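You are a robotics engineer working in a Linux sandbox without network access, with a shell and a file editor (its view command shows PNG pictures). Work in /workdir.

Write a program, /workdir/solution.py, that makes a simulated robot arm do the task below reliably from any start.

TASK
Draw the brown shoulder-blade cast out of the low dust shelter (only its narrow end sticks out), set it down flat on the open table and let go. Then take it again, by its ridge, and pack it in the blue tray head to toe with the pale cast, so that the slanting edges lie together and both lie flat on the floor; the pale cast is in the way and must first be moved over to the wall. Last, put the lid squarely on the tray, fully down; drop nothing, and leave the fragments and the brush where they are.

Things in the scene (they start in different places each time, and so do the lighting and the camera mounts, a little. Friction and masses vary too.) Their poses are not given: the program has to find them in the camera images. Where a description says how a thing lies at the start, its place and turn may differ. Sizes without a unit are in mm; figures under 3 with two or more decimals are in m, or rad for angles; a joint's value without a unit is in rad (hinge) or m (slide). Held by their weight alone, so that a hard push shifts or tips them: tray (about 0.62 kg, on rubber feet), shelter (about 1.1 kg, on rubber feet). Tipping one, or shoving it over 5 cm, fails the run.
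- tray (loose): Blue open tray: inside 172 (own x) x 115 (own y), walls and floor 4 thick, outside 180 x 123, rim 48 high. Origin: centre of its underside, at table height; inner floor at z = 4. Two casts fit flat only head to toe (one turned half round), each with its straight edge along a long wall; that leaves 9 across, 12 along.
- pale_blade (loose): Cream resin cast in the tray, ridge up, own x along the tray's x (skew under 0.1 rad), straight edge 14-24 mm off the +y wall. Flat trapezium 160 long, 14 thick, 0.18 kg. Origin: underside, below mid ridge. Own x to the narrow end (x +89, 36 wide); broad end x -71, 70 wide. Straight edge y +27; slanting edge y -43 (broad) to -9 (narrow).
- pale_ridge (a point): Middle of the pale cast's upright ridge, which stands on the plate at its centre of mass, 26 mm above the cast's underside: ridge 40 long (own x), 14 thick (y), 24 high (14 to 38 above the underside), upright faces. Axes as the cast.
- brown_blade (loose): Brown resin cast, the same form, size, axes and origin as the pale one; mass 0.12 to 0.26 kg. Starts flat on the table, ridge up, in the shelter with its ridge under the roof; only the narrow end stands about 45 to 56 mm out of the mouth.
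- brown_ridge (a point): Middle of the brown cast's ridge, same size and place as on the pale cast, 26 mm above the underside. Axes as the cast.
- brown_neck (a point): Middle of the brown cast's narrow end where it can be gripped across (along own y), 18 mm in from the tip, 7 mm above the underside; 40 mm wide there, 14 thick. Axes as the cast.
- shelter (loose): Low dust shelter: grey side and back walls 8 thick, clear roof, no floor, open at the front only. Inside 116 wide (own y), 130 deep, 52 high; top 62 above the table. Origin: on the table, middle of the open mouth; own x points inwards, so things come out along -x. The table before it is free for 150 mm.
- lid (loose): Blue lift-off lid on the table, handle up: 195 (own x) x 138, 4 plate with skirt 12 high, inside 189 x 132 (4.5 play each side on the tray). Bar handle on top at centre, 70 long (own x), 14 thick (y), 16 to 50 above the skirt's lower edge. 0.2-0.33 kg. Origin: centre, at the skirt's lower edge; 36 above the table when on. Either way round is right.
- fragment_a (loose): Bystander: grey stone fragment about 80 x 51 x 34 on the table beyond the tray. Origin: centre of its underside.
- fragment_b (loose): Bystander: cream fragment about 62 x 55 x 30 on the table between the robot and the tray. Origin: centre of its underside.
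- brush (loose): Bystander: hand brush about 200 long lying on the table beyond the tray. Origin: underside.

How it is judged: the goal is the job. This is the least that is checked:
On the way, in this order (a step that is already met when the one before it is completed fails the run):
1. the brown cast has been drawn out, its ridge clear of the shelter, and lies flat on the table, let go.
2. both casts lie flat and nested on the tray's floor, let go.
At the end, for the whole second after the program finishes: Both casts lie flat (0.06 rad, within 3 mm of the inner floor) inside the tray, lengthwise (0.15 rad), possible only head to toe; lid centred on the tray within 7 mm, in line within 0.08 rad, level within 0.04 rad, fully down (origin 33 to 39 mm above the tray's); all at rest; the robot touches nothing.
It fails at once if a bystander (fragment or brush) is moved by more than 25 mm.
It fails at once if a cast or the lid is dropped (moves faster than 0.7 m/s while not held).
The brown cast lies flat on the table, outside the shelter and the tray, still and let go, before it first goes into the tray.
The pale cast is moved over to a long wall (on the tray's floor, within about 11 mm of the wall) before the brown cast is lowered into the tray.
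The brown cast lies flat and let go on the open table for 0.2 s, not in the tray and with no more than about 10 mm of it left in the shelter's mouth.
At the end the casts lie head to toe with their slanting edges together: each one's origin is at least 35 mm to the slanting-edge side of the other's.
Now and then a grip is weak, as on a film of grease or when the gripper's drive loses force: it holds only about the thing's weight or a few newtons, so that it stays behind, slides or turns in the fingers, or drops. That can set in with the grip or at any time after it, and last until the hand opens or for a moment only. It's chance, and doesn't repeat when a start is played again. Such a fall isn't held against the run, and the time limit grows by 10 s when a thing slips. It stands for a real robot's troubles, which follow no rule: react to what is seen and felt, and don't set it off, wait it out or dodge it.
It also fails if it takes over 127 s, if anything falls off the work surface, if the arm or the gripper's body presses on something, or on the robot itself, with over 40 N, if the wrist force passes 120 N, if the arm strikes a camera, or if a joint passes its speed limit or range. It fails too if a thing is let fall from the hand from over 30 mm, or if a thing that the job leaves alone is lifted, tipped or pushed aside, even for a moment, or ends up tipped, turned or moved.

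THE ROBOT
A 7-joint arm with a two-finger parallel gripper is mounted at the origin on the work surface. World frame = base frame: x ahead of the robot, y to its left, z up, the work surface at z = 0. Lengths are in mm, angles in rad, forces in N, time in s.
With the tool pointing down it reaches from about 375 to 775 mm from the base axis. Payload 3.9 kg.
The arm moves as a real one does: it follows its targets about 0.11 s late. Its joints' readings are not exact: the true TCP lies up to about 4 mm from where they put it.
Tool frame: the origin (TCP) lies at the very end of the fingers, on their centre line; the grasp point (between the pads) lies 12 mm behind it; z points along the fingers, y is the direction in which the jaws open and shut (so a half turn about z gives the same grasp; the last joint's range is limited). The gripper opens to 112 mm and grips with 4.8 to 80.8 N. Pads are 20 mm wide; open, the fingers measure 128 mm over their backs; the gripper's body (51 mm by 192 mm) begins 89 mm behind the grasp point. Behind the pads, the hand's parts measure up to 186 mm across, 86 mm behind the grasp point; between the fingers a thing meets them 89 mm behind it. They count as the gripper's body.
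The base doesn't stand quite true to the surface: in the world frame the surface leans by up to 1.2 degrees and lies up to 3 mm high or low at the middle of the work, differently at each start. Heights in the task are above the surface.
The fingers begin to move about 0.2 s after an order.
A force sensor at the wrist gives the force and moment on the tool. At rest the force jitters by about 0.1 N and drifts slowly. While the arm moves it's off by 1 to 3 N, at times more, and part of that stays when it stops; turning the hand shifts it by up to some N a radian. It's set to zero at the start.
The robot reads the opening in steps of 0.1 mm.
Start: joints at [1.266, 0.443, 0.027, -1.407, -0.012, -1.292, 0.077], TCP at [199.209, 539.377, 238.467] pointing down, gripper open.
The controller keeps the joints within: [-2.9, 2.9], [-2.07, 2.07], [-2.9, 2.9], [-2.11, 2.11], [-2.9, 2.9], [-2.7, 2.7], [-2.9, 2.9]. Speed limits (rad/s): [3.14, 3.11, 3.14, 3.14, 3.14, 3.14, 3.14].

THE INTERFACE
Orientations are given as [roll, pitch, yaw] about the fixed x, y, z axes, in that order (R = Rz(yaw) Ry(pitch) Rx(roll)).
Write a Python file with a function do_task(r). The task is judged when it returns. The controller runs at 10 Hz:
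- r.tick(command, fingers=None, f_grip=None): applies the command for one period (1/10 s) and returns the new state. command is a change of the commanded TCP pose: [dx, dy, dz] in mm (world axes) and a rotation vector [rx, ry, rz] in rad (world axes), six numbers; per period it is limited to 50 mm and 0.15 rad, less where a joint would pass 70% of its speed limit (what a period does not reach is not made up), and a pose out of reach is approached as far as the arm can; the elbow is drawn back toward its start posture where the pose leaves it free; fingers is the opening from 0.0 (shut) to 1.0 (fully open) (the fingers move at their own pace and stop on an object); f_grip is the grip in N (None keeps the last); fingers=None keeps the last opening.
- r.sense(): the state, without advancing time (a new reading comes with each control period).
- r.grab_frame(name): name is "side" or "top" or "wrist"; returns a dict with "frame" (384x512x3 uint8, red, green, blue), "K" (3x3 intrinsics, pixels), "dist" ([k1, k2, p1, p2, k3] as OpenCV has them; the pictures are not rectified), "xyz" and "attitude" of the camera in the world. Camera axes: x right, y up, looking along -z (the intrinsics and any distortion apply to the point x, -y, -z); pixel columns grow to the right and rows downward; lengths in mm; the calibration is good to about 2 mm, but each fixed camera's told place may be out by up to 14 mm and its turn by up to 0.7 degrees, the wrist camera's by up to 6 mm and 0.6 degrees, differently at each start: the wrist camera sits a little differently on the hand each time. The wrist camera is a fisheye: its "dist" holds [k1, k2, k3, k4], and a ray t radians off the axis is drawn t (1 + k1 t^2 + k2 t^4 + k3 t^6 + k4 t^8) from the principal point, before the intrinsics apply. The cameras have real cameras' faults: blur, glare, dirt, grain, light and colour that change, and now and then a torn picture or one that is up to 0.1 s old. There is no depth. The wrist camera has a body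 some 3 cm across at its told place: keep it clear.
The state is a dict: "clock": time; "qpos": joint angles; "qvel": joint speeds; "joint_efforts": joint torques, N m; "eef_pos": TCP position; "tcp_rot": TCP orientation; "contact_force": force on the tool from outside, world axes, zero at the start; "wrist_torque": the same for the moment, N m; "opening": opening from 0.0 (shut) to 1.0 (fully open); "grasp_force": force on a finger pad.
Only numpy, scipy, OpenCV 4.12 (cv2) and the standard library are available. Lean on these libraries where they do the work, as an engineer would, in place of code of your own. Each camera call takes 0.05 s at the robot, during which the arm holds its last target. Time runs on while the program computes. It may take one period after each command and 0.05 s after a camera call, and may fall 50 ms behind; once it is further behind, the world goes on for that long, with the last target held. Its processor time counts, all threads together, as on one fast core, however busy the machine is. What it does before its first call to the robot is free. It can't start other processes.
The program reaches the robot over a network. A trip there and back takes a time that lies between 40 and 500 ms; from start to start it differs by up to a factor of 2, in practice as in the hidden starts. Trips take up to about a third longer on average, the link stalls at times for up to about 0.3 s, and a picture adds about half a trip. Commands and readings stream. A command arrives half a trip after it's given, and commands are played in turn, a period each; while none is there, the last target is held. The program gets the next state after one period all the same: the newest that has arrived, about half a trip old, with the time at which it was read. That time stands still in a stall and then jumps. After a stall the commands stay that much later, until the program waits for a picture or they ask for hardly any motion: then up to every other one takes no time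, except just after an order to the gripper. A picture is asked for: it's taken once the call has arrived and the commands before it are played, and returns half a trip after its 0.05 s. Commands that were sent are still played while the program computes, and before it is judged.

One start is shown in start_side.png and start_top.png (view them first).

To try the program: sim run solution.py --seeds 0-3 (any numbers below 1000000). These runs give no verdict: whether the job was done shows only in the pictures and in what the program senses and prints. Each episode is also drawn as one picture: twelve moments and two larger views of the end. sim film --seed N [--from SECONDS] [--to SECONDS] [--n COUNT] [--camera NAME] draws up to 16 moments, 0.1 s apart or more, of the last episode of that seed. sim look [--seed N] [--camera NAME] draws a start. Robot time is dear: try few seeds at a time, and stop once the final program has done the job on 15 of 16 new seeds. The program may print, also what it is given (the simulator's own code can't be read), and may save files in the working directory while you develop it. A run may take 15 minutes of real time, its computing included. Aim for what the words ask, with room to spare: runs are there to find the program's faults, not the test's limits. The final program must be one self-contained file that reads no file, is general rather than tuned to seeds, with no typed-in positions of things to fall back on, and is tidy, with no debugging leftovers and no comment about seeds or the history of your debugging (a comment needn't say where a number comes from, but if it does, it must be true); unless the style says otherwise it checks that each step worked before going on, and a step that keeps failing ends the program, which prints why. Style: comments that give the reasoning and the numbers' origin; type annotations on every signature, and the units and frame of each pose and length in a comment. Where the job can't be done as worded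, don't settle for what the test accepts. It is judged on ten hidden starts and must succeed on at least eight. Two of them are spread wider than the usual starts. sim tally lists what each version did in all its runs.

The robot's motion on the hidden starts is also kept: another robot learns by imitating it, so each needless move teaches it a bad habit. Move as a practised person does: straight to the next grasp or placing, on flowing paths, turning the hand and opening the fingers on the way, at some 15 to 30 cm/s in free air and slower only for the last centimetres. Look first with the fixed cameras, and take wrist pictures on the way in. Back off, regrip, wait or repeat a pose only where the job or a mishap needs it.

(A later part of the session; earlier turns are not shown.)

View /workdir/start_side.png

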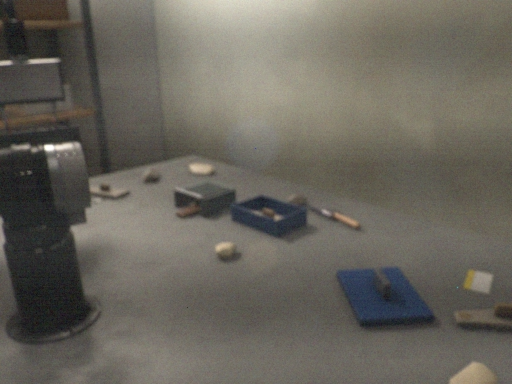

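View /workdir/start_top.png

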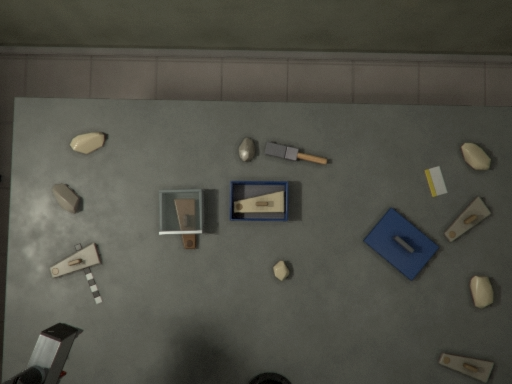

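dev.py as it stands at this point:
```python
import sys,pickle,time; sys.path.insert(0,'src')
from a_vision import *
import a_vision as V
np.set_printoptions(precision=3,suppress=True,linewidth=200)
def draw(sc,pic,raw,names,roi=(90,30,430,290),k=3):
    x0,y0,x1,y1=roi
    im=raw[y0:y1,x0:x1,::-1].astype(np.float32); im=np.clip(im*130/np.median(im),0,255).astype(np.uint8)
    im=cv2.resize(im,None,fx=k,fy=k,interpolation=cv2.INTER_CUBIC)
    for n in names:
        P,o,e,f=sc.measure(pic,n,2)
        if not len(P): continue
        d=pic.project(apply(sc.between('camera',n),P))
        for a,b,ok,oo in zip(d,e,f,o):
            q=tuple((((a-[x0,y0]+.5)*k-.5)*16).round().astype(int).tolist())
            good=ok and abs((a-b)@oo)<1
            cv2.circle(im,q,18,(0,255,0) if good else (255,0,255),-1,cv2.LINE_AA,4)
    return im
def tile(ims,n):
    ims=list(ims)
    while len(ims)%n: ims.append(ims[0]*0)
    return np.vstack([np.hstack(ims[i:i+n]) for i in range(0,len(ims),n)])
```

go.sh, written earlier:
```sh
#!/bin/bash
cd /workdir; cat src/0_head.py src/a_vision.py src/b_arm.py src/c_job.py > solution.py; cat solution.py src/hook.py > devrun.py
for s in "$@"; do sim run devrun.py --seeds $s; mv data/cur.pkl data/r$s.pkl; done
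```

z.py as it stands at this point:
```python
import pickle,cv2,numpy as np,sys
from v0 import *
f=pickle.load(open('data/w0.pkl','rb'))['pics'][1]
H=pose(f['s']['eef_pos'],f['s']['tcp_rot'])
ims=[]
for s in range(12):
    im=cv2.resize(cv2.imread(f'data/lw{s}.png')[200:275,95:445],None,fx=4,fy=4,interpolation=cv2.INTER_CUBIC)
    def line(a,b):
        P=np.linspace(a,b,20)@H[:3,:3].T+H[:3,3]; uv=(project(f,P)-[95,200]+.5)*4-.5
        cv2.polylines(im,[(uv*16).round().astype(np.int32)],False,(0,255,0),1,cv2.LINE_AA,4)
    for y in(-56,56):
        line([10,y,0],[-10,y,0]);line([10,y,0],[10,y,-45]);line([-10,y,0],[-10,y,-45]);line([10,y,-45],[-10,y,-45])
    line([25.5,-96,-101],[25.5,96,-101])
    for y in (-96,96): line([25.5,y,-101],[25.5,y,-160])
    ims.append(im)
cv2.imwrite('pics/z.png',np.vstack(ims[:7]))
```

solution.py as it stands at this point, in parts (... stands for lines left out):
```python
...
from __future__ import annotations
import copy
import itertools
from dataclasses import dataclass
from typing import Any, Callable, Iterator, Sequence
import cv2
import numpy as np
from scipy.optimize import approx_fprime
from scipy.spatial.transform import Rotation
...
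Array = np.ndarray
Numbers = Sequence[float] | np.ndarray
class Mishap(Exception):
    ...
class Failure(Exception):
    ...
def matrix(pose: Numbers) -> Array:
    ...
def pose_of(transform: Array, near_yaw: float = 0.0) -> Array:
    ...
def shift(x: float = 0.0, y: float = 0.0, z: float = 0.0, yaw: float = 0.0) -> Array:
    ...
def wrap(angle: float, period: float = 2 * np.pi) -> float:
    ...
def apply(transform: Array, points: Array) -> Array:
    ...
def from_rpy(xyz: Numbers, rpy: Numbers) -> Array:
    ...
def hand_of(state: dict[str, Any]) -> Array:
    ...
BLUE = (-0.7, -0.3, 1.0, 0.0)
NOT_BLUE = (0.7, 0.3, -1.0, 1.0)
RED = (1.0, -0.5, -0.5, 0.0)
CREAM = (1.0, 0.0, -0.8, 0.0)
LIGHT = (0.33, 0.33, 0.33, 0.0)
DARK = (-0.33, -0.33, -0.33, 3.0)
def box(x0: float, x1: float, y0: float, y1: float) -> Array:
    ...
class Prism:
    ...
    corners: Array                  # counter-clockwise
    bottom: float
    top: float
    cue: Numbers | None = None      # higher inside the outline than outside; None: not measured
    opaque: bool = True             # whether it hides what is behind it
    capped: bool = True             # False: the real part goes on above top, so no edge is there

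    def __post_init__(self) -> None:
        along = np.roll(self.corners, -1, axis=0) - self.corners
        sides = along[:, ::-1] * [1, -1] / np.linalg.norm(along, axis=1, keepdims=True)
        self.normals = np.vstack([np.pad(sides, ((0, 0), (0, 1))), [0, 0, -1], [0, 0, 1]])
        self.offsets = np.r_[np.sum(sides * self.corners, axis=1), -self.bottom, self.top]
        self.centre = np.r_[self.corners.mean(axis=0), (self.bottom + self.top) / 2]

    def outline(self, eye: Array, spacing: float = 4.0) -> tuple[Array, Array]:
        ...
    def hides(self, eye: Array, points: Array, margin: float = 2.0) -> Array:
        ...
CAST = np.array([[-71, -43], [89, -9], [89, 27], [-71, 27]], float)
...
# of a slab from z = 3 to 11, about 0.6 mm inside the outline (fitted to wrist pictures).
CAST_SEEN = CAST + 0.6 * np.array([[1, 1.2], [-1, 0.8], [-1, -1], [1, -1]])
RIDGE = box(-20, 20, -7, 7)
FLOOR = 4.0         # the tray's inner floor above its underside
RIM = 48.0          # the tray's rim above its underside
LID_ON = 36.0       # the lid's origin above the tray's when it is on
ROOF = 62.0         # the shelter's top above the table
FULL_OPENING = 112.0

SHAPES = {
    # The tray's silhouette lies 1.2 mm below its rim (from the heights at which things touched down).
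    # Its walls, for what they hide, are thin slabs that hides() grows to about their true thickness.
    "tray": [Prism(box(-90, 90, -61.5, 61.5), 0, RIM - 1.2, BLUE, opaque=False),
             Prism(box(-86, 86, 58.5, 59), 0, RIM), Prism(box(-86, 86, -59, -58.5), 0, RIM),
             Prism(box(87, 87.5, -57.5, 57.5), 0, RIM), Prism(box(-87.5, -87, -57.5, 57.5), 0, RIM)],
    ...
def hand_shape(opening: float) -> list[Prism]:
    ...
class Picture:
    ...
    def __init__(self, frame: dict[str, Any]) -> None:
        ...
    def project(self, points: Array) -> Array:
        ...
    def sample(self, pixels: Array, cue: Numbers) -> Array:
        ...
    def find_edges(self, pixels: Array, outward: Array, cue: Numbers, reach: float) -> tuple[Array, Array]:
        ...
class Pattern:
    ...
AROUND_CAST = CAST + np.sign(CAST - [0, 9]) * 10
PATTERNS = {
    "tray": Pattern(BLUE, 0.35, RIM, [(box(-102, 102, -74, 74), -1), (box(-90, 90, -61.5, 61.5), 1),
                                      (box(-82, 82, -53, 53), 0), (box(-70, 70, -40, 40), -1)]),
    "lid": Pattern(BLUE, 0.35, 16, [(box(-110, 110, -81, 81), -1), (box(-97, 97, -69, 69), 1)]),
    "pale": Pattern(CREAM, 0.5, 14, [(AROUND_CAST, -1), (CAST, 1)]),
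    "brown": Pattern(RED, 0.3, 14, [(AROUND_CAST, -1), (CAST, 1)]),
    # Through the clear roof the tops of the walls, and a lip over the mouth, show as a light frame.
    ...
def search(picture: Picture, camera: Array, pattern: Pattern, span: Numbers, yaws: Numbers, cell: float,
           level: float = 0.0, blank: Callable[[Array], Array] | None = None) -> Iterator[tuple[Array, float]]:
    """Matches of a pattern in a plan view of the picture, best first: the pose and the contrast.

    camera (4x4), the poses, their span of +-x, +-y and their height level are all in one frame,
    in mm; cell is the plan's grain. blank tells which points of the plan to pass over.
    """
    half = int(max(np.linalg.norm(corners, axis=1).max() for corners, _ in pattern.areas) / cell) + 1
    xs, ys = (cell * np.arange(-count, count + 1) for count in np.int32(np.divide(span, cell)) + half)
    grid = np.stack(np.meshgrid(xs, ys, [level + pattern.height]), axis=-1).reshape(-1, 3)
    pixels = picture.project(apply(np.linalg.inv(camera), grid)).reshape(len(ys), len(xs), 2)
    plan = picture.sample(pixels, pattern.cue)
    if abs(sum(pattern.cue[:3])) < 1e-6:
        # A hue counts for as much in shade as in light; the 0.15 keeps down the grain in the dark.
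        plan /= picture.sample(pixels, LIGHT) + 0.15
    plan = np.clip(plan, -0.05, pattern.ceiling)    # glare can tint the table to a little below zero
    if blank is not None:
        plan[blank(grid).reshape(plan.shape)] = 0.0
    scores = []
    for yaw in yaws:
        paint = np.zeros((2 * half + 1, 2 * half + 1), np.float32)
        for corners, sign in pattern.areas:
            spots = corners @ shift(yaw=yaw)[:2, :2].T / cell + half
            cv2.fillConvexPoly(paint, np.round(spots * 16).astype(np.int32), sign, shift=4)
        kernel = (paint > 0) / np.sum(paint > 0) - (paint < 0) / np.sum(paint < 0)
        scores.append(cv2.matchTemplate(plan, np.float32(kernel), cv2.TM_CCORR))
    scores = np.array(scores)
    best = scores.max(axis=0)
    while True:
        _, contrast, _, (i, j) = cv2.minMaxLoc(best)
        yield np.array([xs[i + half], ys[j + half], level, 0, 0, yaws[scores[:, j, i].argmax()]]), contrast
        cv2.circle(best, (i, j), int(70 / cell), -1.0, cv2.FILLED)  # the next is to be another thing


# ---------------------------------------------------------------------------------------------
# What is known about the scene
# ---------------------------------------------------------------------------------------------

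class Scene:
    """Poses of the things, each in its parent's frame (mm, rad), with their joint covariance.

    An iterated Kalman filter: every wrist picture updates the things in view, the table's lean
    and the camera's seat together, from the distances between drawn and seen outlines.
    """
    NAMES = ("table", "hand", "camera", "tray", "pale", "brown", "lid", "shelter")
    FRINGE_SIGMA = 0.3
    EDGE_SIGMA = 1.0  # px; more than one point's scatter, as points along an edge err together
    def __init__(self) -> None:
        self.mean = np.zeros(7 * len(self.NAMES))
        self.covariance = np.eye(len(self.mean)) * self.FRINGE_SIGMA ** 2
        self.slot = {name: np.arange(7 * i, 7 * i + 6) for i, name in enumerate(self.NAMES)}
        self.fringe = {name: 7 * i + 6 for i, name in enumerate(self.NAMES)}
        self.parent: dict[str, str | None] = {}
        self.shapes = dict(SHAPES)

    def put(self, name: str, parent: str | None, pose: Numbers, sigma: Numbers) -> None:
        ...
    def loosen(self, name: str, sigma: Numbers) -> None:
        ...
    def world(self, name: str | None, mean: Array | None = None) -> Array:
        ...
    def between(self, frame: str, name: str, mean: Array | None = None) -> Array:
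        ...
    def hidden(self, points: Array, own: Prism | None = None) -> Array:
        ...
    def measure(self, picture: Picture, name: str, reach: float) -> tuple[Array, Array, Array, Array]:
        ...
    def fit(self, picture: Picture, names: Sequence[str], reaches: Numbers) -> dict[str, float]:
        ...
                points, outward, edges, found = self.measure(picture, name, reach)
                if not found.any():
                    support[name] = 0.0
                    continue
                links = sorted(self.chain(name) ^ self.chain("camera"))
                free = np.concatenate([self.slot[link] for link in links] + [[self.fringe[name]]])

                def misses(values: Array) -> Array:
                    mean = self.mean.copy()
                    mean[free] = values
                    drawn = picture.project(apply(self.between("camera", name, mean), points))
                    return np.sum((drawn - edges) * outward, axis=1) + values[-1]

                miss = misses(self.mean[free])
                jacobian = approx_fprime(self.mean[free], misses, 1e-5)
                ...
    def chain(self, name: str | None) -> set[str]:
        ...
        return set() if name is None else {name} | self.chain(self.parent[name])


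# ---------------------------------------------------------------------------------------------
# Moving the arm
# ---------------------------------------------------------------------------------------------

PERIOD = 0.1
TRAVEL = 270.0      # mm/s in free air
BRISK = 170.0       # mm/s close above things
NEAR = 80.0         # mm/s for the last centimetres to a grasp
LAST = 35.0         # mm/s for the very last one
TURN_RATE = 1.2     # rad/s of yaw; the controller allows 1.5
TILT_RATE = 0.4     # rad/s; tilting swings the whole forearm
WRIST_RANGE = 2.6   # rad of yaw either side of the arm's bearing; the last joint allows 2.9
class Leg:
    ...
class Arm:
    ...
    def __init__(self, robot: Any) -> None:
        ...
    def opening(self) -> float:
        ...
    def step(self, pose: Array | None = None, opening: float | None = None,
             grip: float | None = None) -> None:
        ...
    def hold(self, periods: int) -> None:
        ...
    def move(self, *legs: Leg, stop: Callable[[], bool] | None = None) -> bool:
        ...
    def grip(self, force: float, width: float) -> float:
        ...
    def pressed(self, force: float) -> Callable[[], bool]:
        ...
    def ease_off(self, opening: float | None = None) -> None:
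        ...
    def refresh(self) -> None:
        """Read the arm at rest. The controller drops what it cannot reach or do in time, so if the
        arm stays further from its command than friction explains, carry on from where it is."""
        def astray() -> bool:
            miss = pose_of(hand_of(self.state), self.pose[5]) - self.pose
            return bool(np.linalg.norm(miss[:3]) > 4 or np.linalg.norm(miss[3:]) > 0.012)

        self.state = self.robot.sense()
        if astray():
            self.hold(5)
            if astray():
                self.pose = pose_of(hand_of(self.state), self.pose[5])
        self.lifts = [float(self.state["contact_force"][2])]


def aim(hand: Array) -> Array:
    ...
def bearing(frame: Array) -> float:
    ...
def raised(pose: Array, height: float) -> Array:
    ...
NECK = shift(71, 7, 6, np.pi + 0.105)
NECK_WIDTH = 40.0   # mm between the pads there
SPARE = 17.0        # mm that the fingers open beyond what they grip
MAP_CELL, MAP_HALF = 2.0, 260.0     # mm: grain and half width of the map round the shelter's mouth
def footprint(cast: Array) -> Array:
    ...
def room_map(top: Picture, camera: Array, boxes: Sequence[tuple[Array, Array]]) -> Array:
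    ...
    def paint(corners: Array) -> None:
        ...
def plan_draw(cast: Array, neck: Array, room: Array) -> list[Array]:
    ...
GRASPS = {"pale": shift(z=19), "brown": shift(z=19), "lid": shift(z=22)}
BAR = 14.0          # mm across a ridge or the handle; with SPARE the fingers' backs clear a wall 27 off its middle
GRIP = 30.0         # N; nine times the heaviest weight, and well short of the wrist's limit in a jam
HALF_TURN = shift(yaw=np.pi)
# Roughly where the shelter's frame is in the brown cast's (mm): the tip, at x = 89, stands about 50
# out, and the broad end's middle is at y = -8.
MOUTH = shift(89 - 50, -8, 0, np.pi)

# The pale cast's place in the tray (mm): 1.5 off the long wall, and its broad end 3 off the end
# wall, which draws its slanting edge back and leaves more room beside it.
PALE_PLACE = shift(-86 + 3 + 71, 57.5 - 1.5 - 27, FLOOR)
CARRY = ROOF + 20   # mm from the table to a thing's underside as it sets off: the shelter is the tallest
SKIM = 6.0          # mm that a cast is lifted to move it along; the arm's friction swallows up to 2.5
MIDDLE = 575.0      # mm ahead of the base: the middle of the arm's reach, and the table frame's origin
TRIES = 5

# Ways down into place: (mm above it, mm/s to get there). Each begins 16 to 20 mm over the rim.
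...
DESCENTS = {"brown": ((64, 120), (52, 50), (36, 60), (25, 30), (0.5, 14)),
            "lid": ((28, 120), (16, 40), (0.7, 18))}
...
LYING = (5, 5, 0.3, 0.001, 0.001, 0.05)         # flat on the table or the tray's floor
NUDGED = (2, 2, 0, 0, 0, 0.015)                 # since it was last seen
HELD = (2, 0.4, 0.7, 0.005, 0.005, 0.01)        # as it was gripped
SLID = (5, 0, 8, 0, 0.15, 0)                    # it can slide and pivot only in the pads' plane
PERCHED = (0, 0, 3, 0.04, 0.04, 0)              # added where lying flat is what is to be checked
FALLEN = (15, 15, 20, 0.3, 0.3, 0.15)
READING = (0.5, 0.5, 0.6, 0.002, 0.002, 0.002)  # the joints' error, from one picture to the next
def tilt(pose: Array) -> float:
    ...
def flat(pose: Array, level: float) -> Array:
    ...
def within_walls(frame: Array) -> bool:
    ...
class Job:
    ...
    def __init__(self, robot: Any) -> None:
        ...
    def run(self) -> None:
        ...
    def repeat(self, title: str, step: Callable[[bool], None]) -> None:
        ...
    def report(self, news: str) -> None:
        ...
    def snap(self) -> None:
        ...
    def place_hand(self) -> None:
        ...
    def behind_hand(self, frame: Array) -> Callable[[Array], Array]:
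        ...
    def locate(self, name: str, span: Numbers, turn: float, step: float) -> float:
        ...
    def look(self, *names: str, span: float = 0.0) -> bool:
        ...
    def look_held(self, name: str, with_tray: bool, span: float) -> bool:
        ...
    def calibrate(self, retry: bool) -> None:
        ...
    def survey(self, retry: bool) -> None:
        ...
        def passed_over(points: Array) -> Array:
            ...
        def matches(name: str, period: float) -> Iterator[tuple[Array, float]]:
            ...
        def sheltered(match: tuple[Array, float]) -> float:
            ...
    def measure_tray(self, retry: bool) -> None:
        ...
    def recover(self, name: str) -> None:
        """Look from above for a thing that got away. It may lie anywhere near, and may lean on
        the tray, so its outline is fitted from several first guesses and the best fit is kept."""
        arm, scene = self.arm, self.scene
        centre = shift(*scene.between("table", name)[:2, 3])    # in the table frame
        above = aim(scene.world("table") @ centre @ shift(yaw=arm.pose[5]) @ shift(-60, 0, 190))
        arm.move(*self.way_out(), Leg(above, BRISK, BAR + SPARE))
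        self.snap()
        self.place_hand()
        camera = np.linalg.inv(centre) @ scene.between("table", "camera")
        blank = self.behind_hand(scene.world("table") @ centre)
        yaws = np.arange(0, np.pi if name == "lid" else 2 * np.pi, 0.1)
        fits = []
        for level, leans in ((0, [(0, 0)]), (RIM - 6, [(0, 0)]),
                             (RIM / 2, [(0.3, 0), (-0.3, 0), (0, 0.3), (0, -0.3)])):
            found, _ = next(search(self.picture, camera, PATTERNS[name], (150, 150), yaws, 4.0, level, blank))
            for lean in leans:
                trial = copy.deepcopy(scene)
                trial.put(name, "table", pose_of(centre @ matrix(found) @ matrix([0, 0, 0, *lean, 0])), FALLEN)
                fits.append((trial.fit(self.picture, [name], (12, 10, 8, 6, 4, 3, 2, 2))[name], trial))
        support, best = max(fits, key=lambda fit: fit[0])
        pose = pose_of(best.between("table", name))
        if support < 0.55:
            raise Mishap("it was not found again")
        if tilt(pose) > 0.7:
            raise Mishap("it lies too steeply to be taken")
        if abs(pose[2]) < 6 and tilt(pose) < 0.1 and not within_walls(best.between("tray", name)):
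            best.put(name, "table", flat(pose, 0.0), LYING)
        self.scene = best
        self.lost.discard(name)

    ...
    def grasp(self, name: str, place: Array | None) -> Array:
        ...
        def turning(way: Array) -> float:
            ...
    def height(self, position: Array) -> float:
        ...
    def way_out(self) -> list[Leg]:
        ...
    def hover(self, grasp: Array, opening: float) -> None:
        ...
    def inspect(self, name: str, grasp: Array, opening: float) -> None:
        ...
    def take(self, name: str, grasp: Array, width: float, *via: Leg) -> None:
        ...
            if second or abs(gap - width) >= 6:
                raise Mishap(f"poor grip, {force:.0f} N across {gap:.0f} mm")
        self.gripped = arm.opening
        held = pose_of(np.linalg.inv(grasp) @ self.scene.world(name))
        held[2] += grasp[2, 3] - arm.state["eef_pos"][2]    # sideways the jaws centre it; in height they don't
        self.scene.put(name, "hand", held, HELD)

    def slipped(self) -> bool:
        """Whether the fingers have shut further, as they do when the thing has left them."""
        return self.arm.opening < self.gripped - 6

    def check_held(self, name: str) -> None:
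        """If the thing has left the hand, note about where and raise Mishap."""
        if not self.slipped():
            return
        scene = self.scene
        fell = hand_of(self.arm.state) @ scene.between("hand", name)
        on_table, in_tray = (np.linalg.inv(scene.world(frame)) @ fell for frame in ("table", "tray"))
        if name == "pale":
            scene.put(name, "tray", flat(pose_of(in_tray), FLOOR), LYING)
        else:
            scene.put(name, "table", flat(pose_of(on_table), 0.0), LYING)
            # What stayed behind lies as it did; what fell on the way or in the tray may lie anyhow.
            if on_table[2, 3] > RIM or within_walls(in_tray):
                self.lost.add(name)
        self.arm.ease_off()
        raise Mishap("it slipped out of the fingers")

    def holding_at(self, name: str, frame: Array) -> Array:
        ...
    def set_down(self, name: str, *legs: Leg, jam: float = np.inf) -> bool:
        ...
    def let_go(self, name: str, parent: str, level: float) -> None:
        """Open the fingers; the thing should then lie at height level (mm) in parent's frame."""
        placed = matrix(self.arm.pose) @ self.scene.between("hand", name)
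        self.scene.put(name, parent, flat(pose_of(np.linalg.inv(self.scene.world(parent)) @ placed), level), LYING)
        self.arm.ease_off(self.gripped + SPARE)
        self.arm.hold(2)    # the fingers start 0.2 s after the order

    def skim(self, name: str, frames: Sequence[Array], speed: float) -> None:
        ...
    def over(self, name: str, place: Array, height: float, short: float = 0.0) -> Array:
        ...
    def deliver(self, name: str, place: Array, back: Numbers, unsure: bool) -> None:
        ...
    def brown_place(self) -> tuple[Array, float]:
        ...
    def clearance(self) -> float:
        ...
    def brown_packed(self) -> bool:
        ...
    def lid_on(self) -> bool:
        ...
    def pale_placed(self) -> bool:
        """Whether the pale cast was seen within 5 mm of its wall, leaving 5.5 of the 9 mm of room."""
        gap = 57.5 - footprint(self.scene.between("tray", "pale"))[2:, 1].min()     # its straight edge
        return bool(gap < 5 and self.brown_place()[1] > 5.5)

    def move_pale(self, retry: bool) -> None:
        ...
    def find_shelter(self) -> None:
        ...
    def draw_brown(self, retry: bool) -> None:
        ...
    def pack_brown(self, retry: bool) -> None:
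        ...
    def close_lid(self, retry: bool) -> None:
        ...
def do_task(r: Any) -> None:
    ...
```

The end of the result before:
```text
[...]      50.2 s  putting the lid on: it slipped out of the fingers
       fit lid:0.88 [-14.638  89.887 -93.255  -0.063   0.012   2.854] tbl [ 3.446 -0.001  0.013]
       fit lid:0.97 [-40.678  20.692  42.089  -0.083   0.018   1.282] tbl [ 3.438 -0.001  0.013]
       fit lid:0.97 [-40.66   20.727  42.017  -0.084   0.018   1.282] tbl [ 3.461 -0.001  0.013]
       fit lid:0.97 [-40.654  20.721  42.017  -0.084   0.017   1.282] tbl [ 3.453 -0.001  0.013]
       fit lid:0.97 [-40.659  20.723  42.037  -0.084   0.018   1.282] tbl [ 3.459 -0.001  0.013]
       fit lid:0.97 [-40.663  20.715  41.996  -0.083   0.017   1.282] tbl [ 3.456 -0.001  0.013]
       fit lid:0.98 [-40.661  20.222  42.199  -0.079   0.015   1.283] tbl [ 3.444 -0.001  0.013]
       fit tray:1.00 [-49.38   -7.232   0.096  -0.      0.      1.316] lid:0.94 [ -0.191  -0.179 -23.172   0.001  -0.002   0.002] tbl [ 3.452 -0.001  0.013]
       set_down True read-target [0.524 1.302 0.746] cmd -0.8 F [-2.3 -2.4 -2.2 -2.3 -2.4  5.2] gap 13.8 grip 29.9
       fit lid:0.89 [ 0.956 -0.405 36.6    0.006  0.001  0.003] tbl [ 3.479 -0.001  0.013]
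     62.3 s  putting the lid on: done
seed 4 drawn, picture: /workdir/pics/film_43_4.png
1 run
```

```bash
cd /workdir; python3 - <<'E'
s=open('src/c_job.py').read()
s=s.replace("self.gripped - 6","self.gripped - 3")
s=s.replace('''        self.arm.ease_off()
        raise Mishap("it slipped''','''        self.open_fingers()     # they may still pinch the cast's very tip, and must not lift it by that
        raise Mishap("it slipped''')
s=s.replace('''        self.arm.ease_off(self.gripped + SPARE)
        self.arm.hold(2)    # the fingers start 0.2 s after the order
''','''        self.open_fingers()
''')
s=s.replace('''    def slipped(''','''    def open_fingers(self) -> None:
        """End the present grip."""
        self.arm.ease_off(self.gripped + SPARE)
        self.arm.hold(2)    # the fingers start 0.2 s after the order

    def slipped(''')
s=s.replace("1.5 off the long wall","1 off the long wall").replace("57.5 - 1.5 - 27","57.5 - 1 - 27")
s=s.replace("leaving 5.5 of the 9 mm","leaving half of the 9 mm").replace("[1] > 5.5","[1] > 4.5")
a=s.index("                fits.append((trial.fit"); b=s.index("        if abs(pose[2]) < 6 and tilt")
s=s[:a]+'''                support = trial.fit(self.picture, [name], (12, 10, 8, 6, 4, 3, 2, 2))[name]
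                pose = pose_of(trial.between("table", name))
                # It cannot be under the table or in the air, and the hand cannot follow a steep lean.
                if support > 0.55 and -10 < pose[2] < ROOF + 15 and tilt(pose) < 0.7:
                    fits.append((support, pose, trial))
        if not fits:
            raise Mishap("it was not found again lying so that it can be taken")
        _, pose, best = max(fits, key=lambda fit: fit[0])
'''+s[b:]
open('src/c_job.py','w').write(s)
s=open('src/a_vision.py').read()
s=s.replace('''    and the camera's seat together, from the distances between drawn and seen outlines.
''','''    and the camera's seat together, from the distances between drawn and seen outlines. Each thing
    also has a fringe: how far (px) blur and shading push its outline outwards. Without that, a
    tenth of a pixel would pass for half a millimetre of height.
''').replace("    FRINGE_SIGMA = 0.3\n","    FRINGE_SIGMA = 0.3  # px\n").replace("    EDGE_SIGMA = 1.0  #","    EDGE_SIGMA = 1.0    #")
s=s.replace("        self.parent: dict[str, str | None] = {}\n","        self.parent: dict[str, str | None] = {}     # of the things found so far\n")
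s=s.replace('''                def misses(values: Array) -> Array:
''','''                def misses(values: Array) -> Array:
                    """How far (px) the drawn outline lies outside the edges, with the free entries at values."""
''')
s=s.replace("    def __post_init__(self) -> None:\n",'    def __post_init__(self) -> None:\n        """Describe the faces as normals . point <= offsets (own frame, mm)."""\n')
s=s.replace("FULL_OPENING = 112.0\n","FULL_OPENING = 112.0    # between the pads\n")
open('src/a_vision.py','w').write(s)
s=open('src/b_arm.py').read()
s=s.replace("PERIOD = 0.1\n","PERIOD = 0.1        # s\n").replace('''        def astray() -> bool:
''','''        def astray() -> bool:
            """Whether the reading is over 4 mm or 0.012 rad from the command."""
''')
open('src/b_arm.py','w').write(s)
E
./go.sh; for s in $(seq 100 139); do p=$(sim look --seed $s --camera wrist | awk '{print $2}'); mv $p data/lw$s.png; done
python3 - <<'E'
from dev import *
f0=pickle.load(open('data/w0.pkl','rb'))['pics'][1]
H=hand_of(f0['s']); mount=pose_of(np.linalg.inv(H)@from_rpy(f0['xyz'],f0['attitude'])); out=[]
for s in list(range(30))+list(range(100,140)):
    f=dict(f0); f['frame']=cv2.imread(f'data/lw{s}.png')[:,:,::-1]
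    pic=Picture(f); sc=Scene(); sc.shapes['hand']=hand_shape(112); sc.put('hand',None,pose_of(H),np.zeros(6)); sc.put('camera','hand',mount,[3,3,3,.005,.005,.005])
    sup=sc.fit(pic,['hand'],(16,14,10,6,3,2,2))['hand']; d=sc.mean[sc.slot['camera']]-mount; out.append([s,sup,np.linalg.norm(d[:3]),np.linalg.norm(d[3:]),*d[:3]])
out=np.array(out); print(out[np.argsort(out[:,1])][:6]); print(out[np.argsort(-out[:,2])][:4]); print(out[30:].mean(0))
import glob
m=0
for g in glob.glob('data/r*.pkl'):
    for p,fi,s in pickle.load(open(g,'rb'))['log']:
        if abs(p[3:5]).max()<.05: m=max(m,abs(s['qpos'][6]-wrap(np.arctan2(s['eef_pos'][1],s['eef_pos'][0])-s['tcp_rot'][2])))
print('q7 model err',m)
E
cat solution.py
```

```text
[[110.      0.774   4.359   0.003   3.553   0.462  -2.484]
 [ 18.      0.84    4.433   0.006   3.04    0.9    -3.099]
 [119.      0.856   5.43    0.008   4.901   1.351  -1.907]
 [ 29.      0.861   4.837   0.008   3.582   1.095  -3.061]
 [ 16.      0.866   3.66    0.005   2.521  -0.408  -2.621]
 [104.      0.866   3.151   0.003   2.751  -0.876  -1.261]]
[[138.      0.885   6.783   0.007  -2.031  -6.446  -0.583]
 [117.      0.963   6.293   0.004  -2.807   0.627   5.597]
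 [115.      0.968   6.095   0.009  -1.973   0.293   5.76 ]
 [102.      0.982   6.079   0.002  -3.056   0.045   5.255]]
[119.5     0.927   4.354   0.006  -0.138   0.413   0.751]
q7 model err 0.3406938360499503
"""Pack two shoulder-blade casts head to toe in a tray and put the lid on.

Order of work: move the pale cast to its wall, draw the brown cast out of the shelter and let it
go, take it by the ridge and pack it, put the lid on. The pale cast comes first so that the hand
visits the shelter only once.

The top camera finds everything to within about 25 mm. One wrist picture on the way in to each
grasp or placing refines that to about 1 mm, by fitting the things' known outlines. Each step is
checked in a picture taken as the fingers let go, and repeated if it did not work.

Lengths are in mm, angles in rad, forces in N, times in s. A pose is [x, y, z, tilt_x, tilt_y,
yaw] in a stated frame: a turn by yaw about z, then a tilt by the rotation vector (tilt_x,
tilt_y, 0). The things' frames are those of the task. The hand frame is the tool frame turned
half round its x axis: origin at the TCP, z up the fingers, x towards the wrist camera, y along
the jaws' travel. The table frame lies in the work surface, nearly parallel to the world frame.
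"""
from __future__ import annotations

import copy
import itertools
from dataclasses import dataclass
from typing import Any, Callable, Iterator, Sequence

import cv2
import numpy as np
from scipy.optimize import approx_fprime
from scipy.spatial.transform import Rotation

cv2.setNumThreads(1)  # processor time counts over all threads, so more of them gain nothing

Array = np.ndarray
Numbers = Sequence[float] | np.ndarray


class Mishap(Exception):
    """A step did not work and may be tried again; the text says what happened."""


class Failure(Exception):
    """The job cannot go on; the text says why."""


# ---------------------------------------------------------------------------------------------
# Poses
# ---------------------------------------------------------------------------------------------

def matrix(pose: Numbers) -> Array:
    """4x4 transform (mm) of a pose [x, y, z, tilt_x, tilt_y, yaw]."""
    out = np.eye(4)
    c, s = np.cos(pose[5]), np.sin(pose[5])
    tilt = cv2.Rodrigues(np.array([pose[3], pose[4], 0.0]))[0]
    out[:3, :3] = tilt @ [[c, -s, 0.0], [s, c, 0.0], [0.0, 0.0, 1.0]]
    out[:3, 3] = pose[:3]
    return out


def pose_of(transform: Array, near_yaw: float = 0.0) -> Array:
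    """Pose of a 4x4 transform (mm), with the yaw (rad) that lies within pi of near_yaw."""
    up = transform[:3, 2]
    tilt = np.array([-up[1], up[0], 0.0]) / np.sinc(np.arccos(np.clip(up[2], -1, 1)) / np.pi)
    turn = cv2.Rodrigues(-tilt)[0] @ transform[:3, :3]
    yaw = near_yaw + wrap(np.arctan2(turn[1, 0], turn[0, 0]) - near_yaw)
    return np.array([*transform[:3, 3], tilt[0], tilt[1], yaw])


def shift(x: float = 0.0, y: float = 0.0, z: float = 0.0, yaw: float = 0.0) -> Array:
    """4x4 transform that moves by x, y, z (mm) and turns by yaw (rad)."""
    return matrix([x, y, z, 0.0, 0.0, yaw])


def wrap(angle: float, period: float = 2 * np.pi) -> float:
    """The angle (rad) brought to within half a period of zero."""
    return (angle + period / 2) % period - period / 2


def apply(transform: Array, points: Array) -> Array:
    """Points (..., 3; mm) carried by a 4x4 transform."""
    return points @ transform[:3, :3].T + transform[:3, 3]


def from_rpy(xyz: Numbers, rpy: Numbers) -> Array:
    """4x4 transform of a position (mm) and roll, pitch, yaw (rad) as the interface gives them."""
    out = shift(*xyz)
    out[:3, :3] = Rotation.from_euler("xyz", rpy).as_matrix()
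    return out


def hand_of(state: dict[str, Any]) -> Array:
    """The hand frame in the world (4x4, mm) as the joints read: the tool frame, z turned up."""
    return from_rpy(state["eef_pos"], state["tcp_rot"]) @ np.diag([1.0, -1.0, -1.0, 1.0])


# ---------------------------------------------------------------------------------------------
# Shapes: all in mm in the thing's own frame, from the task's description unless noted
# ---------------------------------------------------------------------------------------------

# Colour cues: weights on red, green and blue of a picture in which the table is (1, 1, 1), and an
# offset; what is sought comes out positive. Where the weights sum to zero the cue is a hue, and
# does not respond to shadows on the grey table.
BLUE = (-0.7, -0.3, 1.0, 0.0)
NOT_BLUE = (0.7, 0.3, -1.0, 1.0)
RED = (1.0, -0.5, -0.5, 0.0)
CREAM = (1.0, 0.0, -0.8, 0.0)
LIGHT = (0.33, 0.33, 0.33, 0.0)
DARK = (-0.33, -0.33, -0.33, 3.0)


def box(x0: float, x1: float, y0: float, y1: float) -> Array:
    """Corners (mm) of a rectangle, counter-clockwise."""
    return np.array([[x0, y0], [x1, y0], [x1, y1], [x0, y1]], float)


@dataclass
class Prism:
    """An upright convex prism (mm, in its owner's frame): the building block of all shapes."""
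    corners: Array                  # counter-clockwise
    bottom: float
    top: float
    cue: Numbers | None = None      # higher inside the outline than outside; None: not measured
    opaque: bool = True             # whether it hides what is behind it
    capped: bool = True             # False: the real part goes on above top, so no edge is there

    def __post_init__(self) -> None:
        """Describe the faces as normals . point <= offsets (own frame, mm)."""
        along = np.roll(self.corners, -1, axis=0) - self.corners
        sides = along[:, ::-1] * [1, -1] / np.linalg.norm(along, axis=1, keepdims=True)
        self.normals = np.vstack([np.pad(sides, ((0, 0), (0, 1))), [0, 0, -1], [0, 0, 1]])
        self.offsets = np.r_[np.sum(sides * self.corners, axis=1), -self.bottom, self.top]
        self.centre = np.r_[self.corners.mean(axis=0), (self.bottom + self.top) / 2]

    def outline(self, eye: Array, spacing: float = 4.0) -> tuple[Array, Array]:
        """Points on the silhouette seen from eye, and the edges' directions (own frame, mm)."""
        facing = self.normals @ eye > self.offsets
        points, directions = [np.zeros((0, 3))], [np.zeros((0, 3))]
        for i, (a, b) in enumerate(zip(self.corners, np.roll(self.corners, -1, axis=0))):
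            level = self.bottom if facing[i] else self.top
            edges = [(np.r_[a, level], np.r_[b, level])] if facing[i] or self.capped else []
            if facing[i] != facing[(i - 1) % len(self.corners)]:
                edges.append((np.r_[a, self.bottom], np.r_[a, self.top]))
            for start, end in edges:
                length = np.linalg.norm(end - start)
                steps = np.arange(3.0, length - 2.9, spacing)  # corners are blurred: leave out 3 mm
                points.append(start + np.outer(steps, end - start) / length)
                directions.append(np.tile((end - start) / length, (len(steps), 1)))
        return np.vstack(points), np.vstack(directions)

    def hides(self, eye: Array, points: Array, margin: float = 2.0) -> Array:
        """Which points the prism, grown sideways by margin, hides from eye (own frame, mm)."""
        room = self.offsets + margin * (self.normals[:, 2] == 0) - self.normals @ eye
        rate = (points - eye) @ self.normals.T + 1e-9
        enter = np.where(rate < 0, room / rate, 0.0).max(axis=1)
        leave = np.where(rate > 0, room / rate, 0.995).min(axis=1)
        return enter < np.minimum(leave, 0.995)


CAST = np.array([[-71, -43], [89, -9], [89, 27], [-71, 27]], float)
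# The plate's edges are rounded by about 3 mm and fall off into shade, so its silhouette is that
# of a slab from z = 3 to 11, about 0.6 mm inside the outline (fitted to wrist pictures).
CAST_SEEN = CAST + 0.6 * np.array([[1, 1.2], [-1, 0.8], [-1, -1], [1, -1]])
RIDGE = box(-20, 20, -7, 7)
FLOOR = 4.0         # the tray's inner floor above its underside
RIM = 48.0          # the tray's rim above its underside
LID_ON = 36.0       # the lid's origin above the tray's when it is on
ROOF = 62.0         # the shelter's top above the table
FULL_OPENING = 112.0    # between the pads

SHAPES = {
    # The tray's silhouette lies 1.2 mm below its rim (from the heights at which things touched down).
    # Its walls, for what they hide, are thin slabs that hides() grows to about their true thickness.
    "tray": [Prism(box(-90, 90, -61.5, 61.5), 0, RIM - 1.2, BLUE, opaque=False),
             Prism(box(-86, 86, 58.5, 59), 0, RIM), Prism(box(-86, 86, -59, -58.5), 0, RIM),
             Prism(box(87, 87.5, -57.5, 57.5), 0, RIM), Prism(box(-87.5, -87, -57.5, 57.5), 0, RIM)],
    "pale": [Prism(CAST_SEEN, 3, 11, CREAM), Prism(RIDGE, 14, 38)],
    "brown": [Prism(CAST_SEEN, 3, 11, RED), Prism(RIDGE, 14, 38)],
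    "lid": [Prism(box(-97.5, 97.5, -69, 69), 0, 16, BLUE), Prism(box(-35, 35, -7, 7), 16, 50, NOT_BLUE)],
    "shelter": [Prism(box(0, 10, -66, 66), 52, ROOF),
                Prism(box(0, 138, 58, 66), 0, ROOF), Prism(box(0, 138, -66, -58), 0, ROOF)],
}


def hand_shape(opening: float) -> list[Prism]:
    """The gripper in the hand frame (mm) with the pads opening mm apart.

    The visible sizes of body and pads were fitted to wrist pictures so that the camera's seat
    comes out, on average, where it is told to be. The fingers' backs only serve to hide things.
    """
    shape = [Prism(box(-24.2, 24.2, -97.4, 97.4), 106.6, 150, DARK, capped=False)]
    for side in (1, -1):
        pad, blade, root = (sorted(side * (opening / 2 + np.array(span)))
                            for span in ((0.2, 1.7), (4, 8), (4, 14)))
        shape += [Prism(box(-10, 10, *pad), 2, 46, RED, capped=False),
                  Prism(box(-11, 11, *blade), 0, 50), Prism(box(-13, 13, *root), 45, 98)]
    return shape


# ---------------------------------------------------------------------------------------------
# Pictures
# ---------------------------------------------------------------------------------------------

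class Picture:
    """One camera frame, balanced so that the table is (1, 1, 1)."""

    def __init__(self, frame: dict[str, Any]) -> None:
        self.intrinsics, self.distortion = np.array(frame["K"]), np.array(frame["dist"])
        self.told = from_rpy(frame["xyz"], frame["attitude"])  # camera in the world, mm
        self.image = cv2.GaussianBlur(frame["frame"].astype(np.float32), (0, 0), 0.7)
        # Most of the surface around the middle of the view is bare table, so its median colour
        # is the light's. Rows from 240 on are left out: the wrist camera sees the gripper there.
        self.image /= np.median(self.image[110:240:3, 100:412:3].reshape(-1, 3), axis=0) + 1.0

    def project(self, points: Array) -> Array:
        """Pixels (N, 2) of points (N, 3) in the camera's frame (mm)."""
        rays = (points * [1, -1, -1])[:, None]
        model = cv2.fisheye if len(self.distortion) == 4 else cv2
        zero = np.zeros(3)
        return model.projectPoints(rays, zero, zero, self.intrinsics, self.distortion)[0][:, 0]

    def sample(self, pixels: Array, cue: Numbers) -> Array:
        """A colour cue at pixels (rows, columns, 2)."""
        colours = cv2.remap(self.image, pixels.astype(np.float32), None, cv2.INTER_LINEAR,
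                            borderMode=cv2.BORDER_REPLICATE)
        return colours @ np.float32(cue[:3]) + np.float32(cue[3])

    def find_edges(self, pixels: Array, outward: Array, cue: Numbers, reach: float) -> tuple[Array, Array]:
        """How far out (px) from each pixel the cue falls most steeply, and whether it clearly does."""
        steps = np.arange(-reach - 1.5, reach + 1.6, 0.5)
        across = pixels[:, None] + steps[:, None] * outward[:, None]
        along = (outward[:, ::-1] * [1, -1])[:, None]
        profile = np.mean([self.sample(across + k * along, cue) for k in (-1.2, 0.0, 1.2)], axis=0)
        fall, steps = profile[:, :-4] - profile[:, 4:], steps[2:-2]  # over 2 px
        peaks = (fall[:, 1:-1] >= fall[:, :-2]) & (fall[:, 1:-1] > fall[:, 2:])
        # Only a fall from above zero can be the thing's edge; one from the tray's dark floor to its
        # blue wall is none of a cast's. Of several edges the nearer is the likelier.
        strength = peaks * np.minimum(fall, profile[:, :-4] + 0.03)[:, 1:-1]
        rows = np.arange(len(pixels))
        best = np.argmax(strength * np.exp(-(steps[1:-1] / reach) ** 2), axis=1)
        before, peak, after = (fall[rows, best + k] for k in (0, 1, 2))
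        vertex = 0.25 * (after - before) / np.maximum(2 * peak - before - after, 1e-6)  # of a parabola
        return steps[best + 1] + np.clip(vertex, -0.5, 0.5), strength[rows, best] > 0.035  # above the grain


@dataclass
class Pattern:
    """How a thing looks from above: areas (own frame, mm), painted in turn, that are high (+1),
    low (-1) or of no account (0) in a cue."""
    cue: Numbers
    ceiling: float                  # the cue is cut off here, so that no glint outvotes the shape
    height: float                   # of the areas above the thing's origin, mm
    areas: list[tuple[Array, int]]


AROUND_CAST = CAST + np.sign(CAST - [0, 9]) * 10
PATTERNS = {
    "tray": Pattern(BLUE, 0.35, RIM, [(box(-102, 102, -74, 74), -1), (box(-90, 90, -61.5, 61.5), 1),
                                      (box(-82, 82, -53, 53), 0), (box(-70, 70, -40, 40), -1)]),
    "lid": Pattern(BLUE, 0.35, 16, [(box(-110, 110, -81, 81), -1), (box(-97, 97, -69, 69), 1)]),
    "pale": Pattern(CREAM, 0.5, 14, [(AROUND_CAST, -1), (CAST, 1)]),
    "brown": Pattern(RED, 0.3, 14, [(AROUND_CAST, -1), (CAST, 1)]),
    # Through the clear roof the tops of the walls, and a lip over the mouth, show as a light frame.
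    "shelter": Pattern(LIGHT, 2.0, ROOF, [(box(-7, 145, -73, 73), -1), (box(0, 138, -66, 66), 1),
                                          (box(9, 130, -58, 58), -1), (box(16, 123, -51, 51), 0)]),
}


def search(picture: Picture, camera: Array, pattern: Pattern, span: Numbers, yaws: Numbers, cell: float,
           level: float = 0.0, blank: Callable[[Array], Array] | None = None) -> Iterator[tuple[Array, float]]:
    """Matches of a pattern in a plan view of the picture, best first: the pose and the contrast.

    camera (4x4), the poses, their span of +-x, +-y and their height level are all in one frame,
    in mm; cell is the plan's grain. blank tells which points of the plan to pass over.
    """
    half = int(max(np.linalg.norm(corners, axis=1).max() for corners, _ in pattern.areas) / cell) + 1
    xs, ys = (cell * np.arange(-count, count + 1) for count in np.int32(np.divide(span, cell)) + half)
< truncated lines 286-923 >
...opening (mm) on the way."""
        self.arm.move(*self.way_out(), Leg(aim(grasp @ shift(-25, 0, 90)), TRAVEL, opening))

    def inspect(self, name: str, grasp: Array, opening: float) -> None:
        """Hover over a grasp (4x4, world, mm) with the fingers at opening (mm), and measure the thing."""
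        self.hover(grasp, opening)
        self.scene.loosen(name, NUDGED)
        if not self.look(name, span=44):
            self.lost.add(name)
            raise Mishap("it was not where it was expected")

    def take(self, name: str, grasp: Array, width: float, *via: Leg) -> None:
        """Go down on a grasp (4x4, world, mm), from above or else by way of via, and grip
        something that should be width (mm) across."""
        arm = self.arm
        legs = via or (Leg(aim(grasp @ shift(z=42)), BRISK), Leg(aim(grasp @ shift(z=10)), NEAR))
        if not arm.move(*legs, Leg(aim(grasp), LAST), stop=arm.pressed(10)):
            arm.ease_off()
            self.lost.add(name)
            raise Mishap("the fingers met something on the way down")
        # A grip that lacks force is closed once more on the spot; one of the wrong width is a miss.
        for second in (False, True):
            force, gap = arm.grip(GRIP, width), arm.opening
            if force > 0.6 * GRIP and abs(gap - width) < 6:
                break
            arm.ease_off(width + SPARE)
            arm.hold(4)
            if second or abs(gap - width) >= 6:
                raise Mishap(f"poor grip, {force:.0f} N across {gap:.0f} mm")
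        self.gripped = arm.opening
        held = pose_of(np.linalg.inv(grasp) @ self.scene.world(name))
        held[2] += grasp[2, 3] - arm.state["eef_pos"][2]    # sideways the jaws centre it; in height they don't
        self.scene.put(name, "hand", held, HELD)

    def open_fingers(self) -> None:
        """End the present grip."""
        self.arm.ease_off(self.gripped + SPARE)
        self.arm.hold(2)    # the fingers start 0.2 s after the order

    def slipped(self) -> bool:
        """Whether the fingers have shut further, as they do when the thing has left them."""
        return self.arm.opening < self.gripped - 3

    def check_held(self, name: str) -> None:
        """If the thing has left the hand, note about where and raise Mishap."""
        if not self.slipped():
            return
        scene = self.scene
        fell = hand_of(self.arm.state) @ scene.between("hand", name)
        on_table, in_tray = (np.linalg.inv(scene.world(frame)) @ fell for frame in ("table", "tray"))
        if name == "pale":
            scene.put(name, "tray", flat(pose_of(in_tray), FLOOR), LYING)
        else:
            scene.put(name, "table", flat(pose_of(on_table), 0.0), LYING)
            # What stayed behind lies as it did; what fell on the way or in the tray may lie anyhow.
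            if on_table[2, 3] > RIM or within_walls(in_tray):
                self.lost.add(name)
        self.open_fingers()     # they may still pinch the cast's very tip, and must not lift it by that
        raise Mishap("it slipped out of the fingers")

    def holding_at(self, name: str, frame: Array) -> Array:
        """The hand's pose (world, mm) that brings the held thing to frame (4x4, world, mm)."""
        return aim(frame @ self.scene.between(name, "hand"))

    def set_down(self, name: str, *legs: Leg, jam: float = np.inf) -> bool:
        """Follow the legs, which end where the held thing should touch down, and feel it do so.
        False if it met something with jam (N) well above its place: the tray's rim would stop the
        lid 12 mm short, the pale cast the brown one 14.

        The arm is stiff (10 to 20 N/mm, measured) and a force is answered some 0.6 s late, so
        the legs do nearly all the way and what is left is crept at 2 mm/s.
        """
        arm = self.arm
        jammed = arm.pressed(jam)
        if arm.move(*legs, stop=lambda: jammed() or self.slipped()):
            touched = arm.pressed(2.5)
            for _ in range(28):
                if jammed() or touched() or self.slipped():
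                    break
                arm.step(raised(arm.pose, -0.2))
        self.check_held(name)
        return not (jammed() and arm.state["eef_pos"][2] - legs[-1].pose[2] > 6.5)

    def let_go(self, name: str, parent: str, level: float) -> None:
        """Open the fingers; the thing should then lie at height level (mm) in parent's frame."""
        placed = matrix(self.arm.pose) @ self.scene.between("hand", name)
        self.scene.put(name, parent, flat(pose_of(np.linalg.inv(self.scene.world(parent)) @ placed), level), LYING)
        self.open_fingers()

    def skim(self, name: str, frames: Sequence[Array], speed: float) -> None:
        """Lift the held thing just clear, lead it through frames (4x4, world, mm) at speed (mm/s)
        and set it down at the last."""
        poses = [self.holding_at(name, frame) for frame in frames]
        self.set_down(name, Leg(raised(self.arm.pose, SKIM), 40),
                      *(Leg(raised(pose, SKIM), speed) for pose in poses), Leg(poses[-1], 20))

    def over(self, name: str, place: Array, height: float, short: float = 0.0) -> Array:
        """The hand's pose (world, mm) that holds a thing height (mm) above place (4x4, tray frame),
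        drawn back along the hand's x by short (mm)."""
        pose = self.holding_at(name, self.scene.world("tray") @ shift(z=height) @ place)
        return aim(matrix(pose) @ shift(-short))

    def deliver(self, name: str, place: Array, back: Numbers, unsure: bool) -> None:
        """Carry the held thing to above place (4x4, tray frame, mm), see how it hangs, lower it
        into place and let go. As it rises it first moves by back (world x, y; mm).

        The lid hides the tray, and goes on by the tray's last measurement. When a mishap has left
        that unsure, it waits 60 mm short, from where the tray's end can be seen as well.
        """
        arm, descent, high = self.arm, DESCENTS[name], CARRY - place[2, 3]
        short, span = 60.0 * (unsure and name == "lid"), 0.0
        # Straight up and clear, levelling the thing if it lay aslant, then across at that height.
        across = self.over(name, place, high, short)
        loose = raised(arm.pose, 25) + [*back, 0, 0, 0, 0]
        aloft = np.r_[loose[:2], max(across[2], loose[2] + 20), across[3:5], loose[5]]
        legs = [Leg(loose, NEAR), Leg(aloft, BRISK), Leg(across, TRAVEL)]
        for _ in range(TRIES):
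            view = self.over(name, place, high if short else descent[0][0], short)
            arm.move(*legs, Leg(view, descent[0][1]), stop=self.slipped)
            self.check_held(name)
            seen = self.look_held(name, name != "lid" or short > 0, span)
            self.check_held(name)
            if seen:
                stages = descent if short else descent[1:]
                if self.set_down(name, *(Leg(self.over(name, place, z), speed) for z, speed in stages), jam=10):
                    self.let_go(name, "tray", place[2, 3])
                    self.scene.loosen(name, PERCHED)
                    return
                arm.ease_off()
            self.report(f"{name}: {'caught on the way down' if seen else 'not recognised over the tray'}")
            legs = [Leg(self.over(name, place, descent[0][0]), NEAR)]
            short, span = 60.0 * (name == "lid"), 0.0 if seen else 50.0     # the tray may have been shoved
        raise Failure(f"the {name} could not be brought into place; it is still in the hand")

    # ----- the steps

    def brown_place(self) -> tuple[Array, float]:
        """The brown cast's place (4x4, tray frame, mm), midway between the far wall and the pale
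        cast as that lies, and the room (mm) that there is across."""
        x = 86 - 5 - 71     # broad end 5 mm off its end wall, narrow end 7 mm off the other
        (x0, y0, _), (x1, y1, _) = footprint(self.scene.between("tray", "pale"))[:2]    # its slanting edge
        slant = footprint(shift(x, yaw=np.pi))[:2]
        touching = np.min(y0 + (slant[:, 0] - x0) * (y1 - y0) / (x1 - x0) - slant[:, 1])
        at_wall = -57.5 + 27
        return shift(x, (touching + at_wall) / 2, FLOOR, np.pi), float(touching - at_wall)

    def clearance(self) -> float:
        """How far (mm) the brown cast's innermost corner lies outside the shelter's mouth."""
        return float(-footprint(self.scene.between("shelter", "brown"))[:, 0].max())

    def brown_packed(self) -> bool:
        """Whether the brown cast was seen flat on the tray's floor, head to toe with the pale one.
        Riding on that one's edge it would lean by 14 / 70 = 0.2 rad and stand 6 mm high."""
        pose = pose_of(self.scene.between("tray", "brown"), np.pi)
        inside = np.all(np.abs(footprint(matrix(pose))[:, :2]) < (86 + 3, 57.5 + 3))
        return bool(inside and abs(pose[5] - np.pi) < 0.1 and pose[2] < FLOOR + 4.5 and tilt(pose) < 0.09)

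    def lid_on(self) -> bool:
        """Whether the lid was seen square on the tray and fully down. With one side of its skirt
        on the rim it would lean by at least 12 / 189 = 0.06 rad and stand 6 mm high."""
        pose = pose_of(self.scene.between("tray", "lid"))
        return bool(np.all(np.abs(pose[:2]) < 6.5) and abs(wrap(pose[5], np.pi)) < 0.07
                    and abs(pose[2] - LID_ON) < 3.5 and tilt(pose) < 0.04)

    def pale_placed(self) -> bool:
        """Whether the pale cast was seen within 5 mm of its wall, leaving half of the 9 mm of room."""
        gap = 57.5 - footprint(self.scene.between("tray", "pale"))[2:, 1].min()     # its straight edge
        return bool(gap < 5 and self.brown_place()[1] > 4.5)

    def move_pale(self, retry: bool) -> None:
        """Move the pale cast over to the wall along its straight edge."""
        if retry:
            self.inspect("pale", self.grasp("pale", PALE_PLACE), BAR + SPARE)
            if self.pale_placed():
                return
        self.take("pale", self.grasp("pale", PALE_PLACE), BAR)
        self.skim("pale", [self.scene.world("tray") @ PALE_PLACE], 45)
        self.let_go("pale", "tray", FLOOR)
        self.scene.loosen("tray", NUDGED)
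        if not (self.look("pale", "tray") and self.pale_placed()):
            raise Mishap("it was not seen lying along the wall")

    def find_shelter(self) -> None:
        """Find the shelter round the brown cast in the latest picture."""
        self.scene.put("shelter", "table", pose_of(self.scene.between("table", "brown") @ MOUTH), np.zeros(6))
        if self.locate("shelter", (14, 36), 0.3, 0.02) < 0.02:
            del self.scene.parent["shelter"]
            raise Mishap("the shelter was not recognised")

    def draw_brown(self, retry: bool) -> None:
        """Take the brown cast by its neck, draw it out of the shelter and let it go."""
        if "brown" in self.lost:
            self.recover("brown")
        self.inspect("brown", self.scene.world("brown") @ NECK, NECK_WIDTH + SPARE + 3)
        if "shelter" not in self.scene.parent:
            self.find_shelter()
        if self.clearance() > -3:   # it slipped when it was already out
            return
        scene, shelter = self.scene, self.scene.world("shelter")
        boxes = [(scene.between("shelter", name), SHAPES[name][0].corners) for name in ("tray", "lid")]
        room = room_map(self.top, np.linalg.inv(shelter) @ self.top.told, boxes)
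        # A slippery grip on the tapering neck can squeeze the cast further in. The fingers then take
        # it nearer the tip, to stay 22 mm from the mouth: half their width, the roof's lip and a margin.
        cast = scene.between("shelter", "brown")
        neck = shift(np.clip(22 + (cast @ NECK)[0, 3], 0, 14)) @ NECK
        way = [shelter @ matrix(pose) for pose in plan_draw(cast, neck, room)]
        self.take("brown", scene.world("brown") @ neck, NECK_WIDTH)
        self.skim("brown", way, 150)
        self.let_go("brown", "table", 0.0)
        if not self.look("brown", span=30):
            self.lost.add("brown")
            raise Mishap("it was not seen lying flat on the table")
        if self.clearance() < -3:
            raise Mishap(f"{-self.clearance():.0f} mm of it are still inside")

    def pack_brown(self, retry: bool) -> None:
        """Take the brown cast by its ridge and lower it into the tray beside the pale one."""
        if "brown" in self.lost:
            self.recover("brown")
        place, hop = self.brown_place()[0], ()
        grasp = self.grasp("brown", place)
        if retry or abs(aim(grasp)[5] - self.arm.pose[5]) > 0.5:
            self.inspect("brown", grasp, BAR + SPARE)
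            if self.brown_packed():     # it slipped into its place
                return
        else:
            # From the neck the fingers hop along the plate, 14 mm thick, to come down astride the ridge.
            up = raised(self.arm.pose, max(26 - self.height(self.arm.pose[:3]), 0))
            ahead = aim(shift(*(42 * self.scene.world("brown")[:3, 0])) @ grasp @ shift(z=11))
            hop = (Leg(up, NEAR), Leg(ahead, NEAR, BAR + SPARE), Leg(aim(grasp @ shift(z=7)), 110))
        # Backing off to 12 mm from the mouth while rising keeps the broad end from under the roof.
        at_mouth = abs(self.scene.between("shelter", "brown")[1, 3]) < 66 and -20 < self.clearance() < 12
        back = -self.scene.world("shelter")[:2, 0] * (12 - self.clearance()) * at_mouth
        self.take("brown", self.grasp("brown", place), BAR, *hop)
        self.deliver("brown", place, back, retry)
        self.scene.loosen("tray", NUDGED)
        if not (self.look("brown", "tray") and self.brown_packed()):
            self.lost.add("brown")
            raise Mishap("it was not seen lying flat beside the pale cast")

    def close_lid(self, retry: bool) -> None:
        """Take the lid by its handle and lower it on to the tray."""
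        if "lid" in self.lost:
            self.recover("lid")
        self.inspect("lid", self.grasp("lid", None), BAR + SPARE)
        if self.lid_on():   # it slipped into its place
            return
        self.take("lid", self.grasp("lid", None), BAR)
        # Either way round is right. With the hand turned as it was when it measured the tray, what
        # is left of the camera's error (about 1 mm) is the same for lid and tray, and cancels.
        tray = self.scene.world("tray")
        place = min((shift(z=LID_ON), shift(z=LID_ON) @ HALF_TURN),
                    key=lambda way: abs(self.holding_at("lid", tray @ way)[5] - self.tray_yaw))
        self.deliver("lid", place, (0, 0), retry)
        if not (self.look("lid") and self.lid_on()):
            self.lost.add("lid")
            raise Mishap("it was not seen square on the tray and fully down")


def do_task(r: Any) -> None:
    """Entry point: do the job with the robot r, or print why it had to stop."""
    try:
        Job(r).run()
    except Failure as failure:
        print(f"Stopped: {failure}")
```

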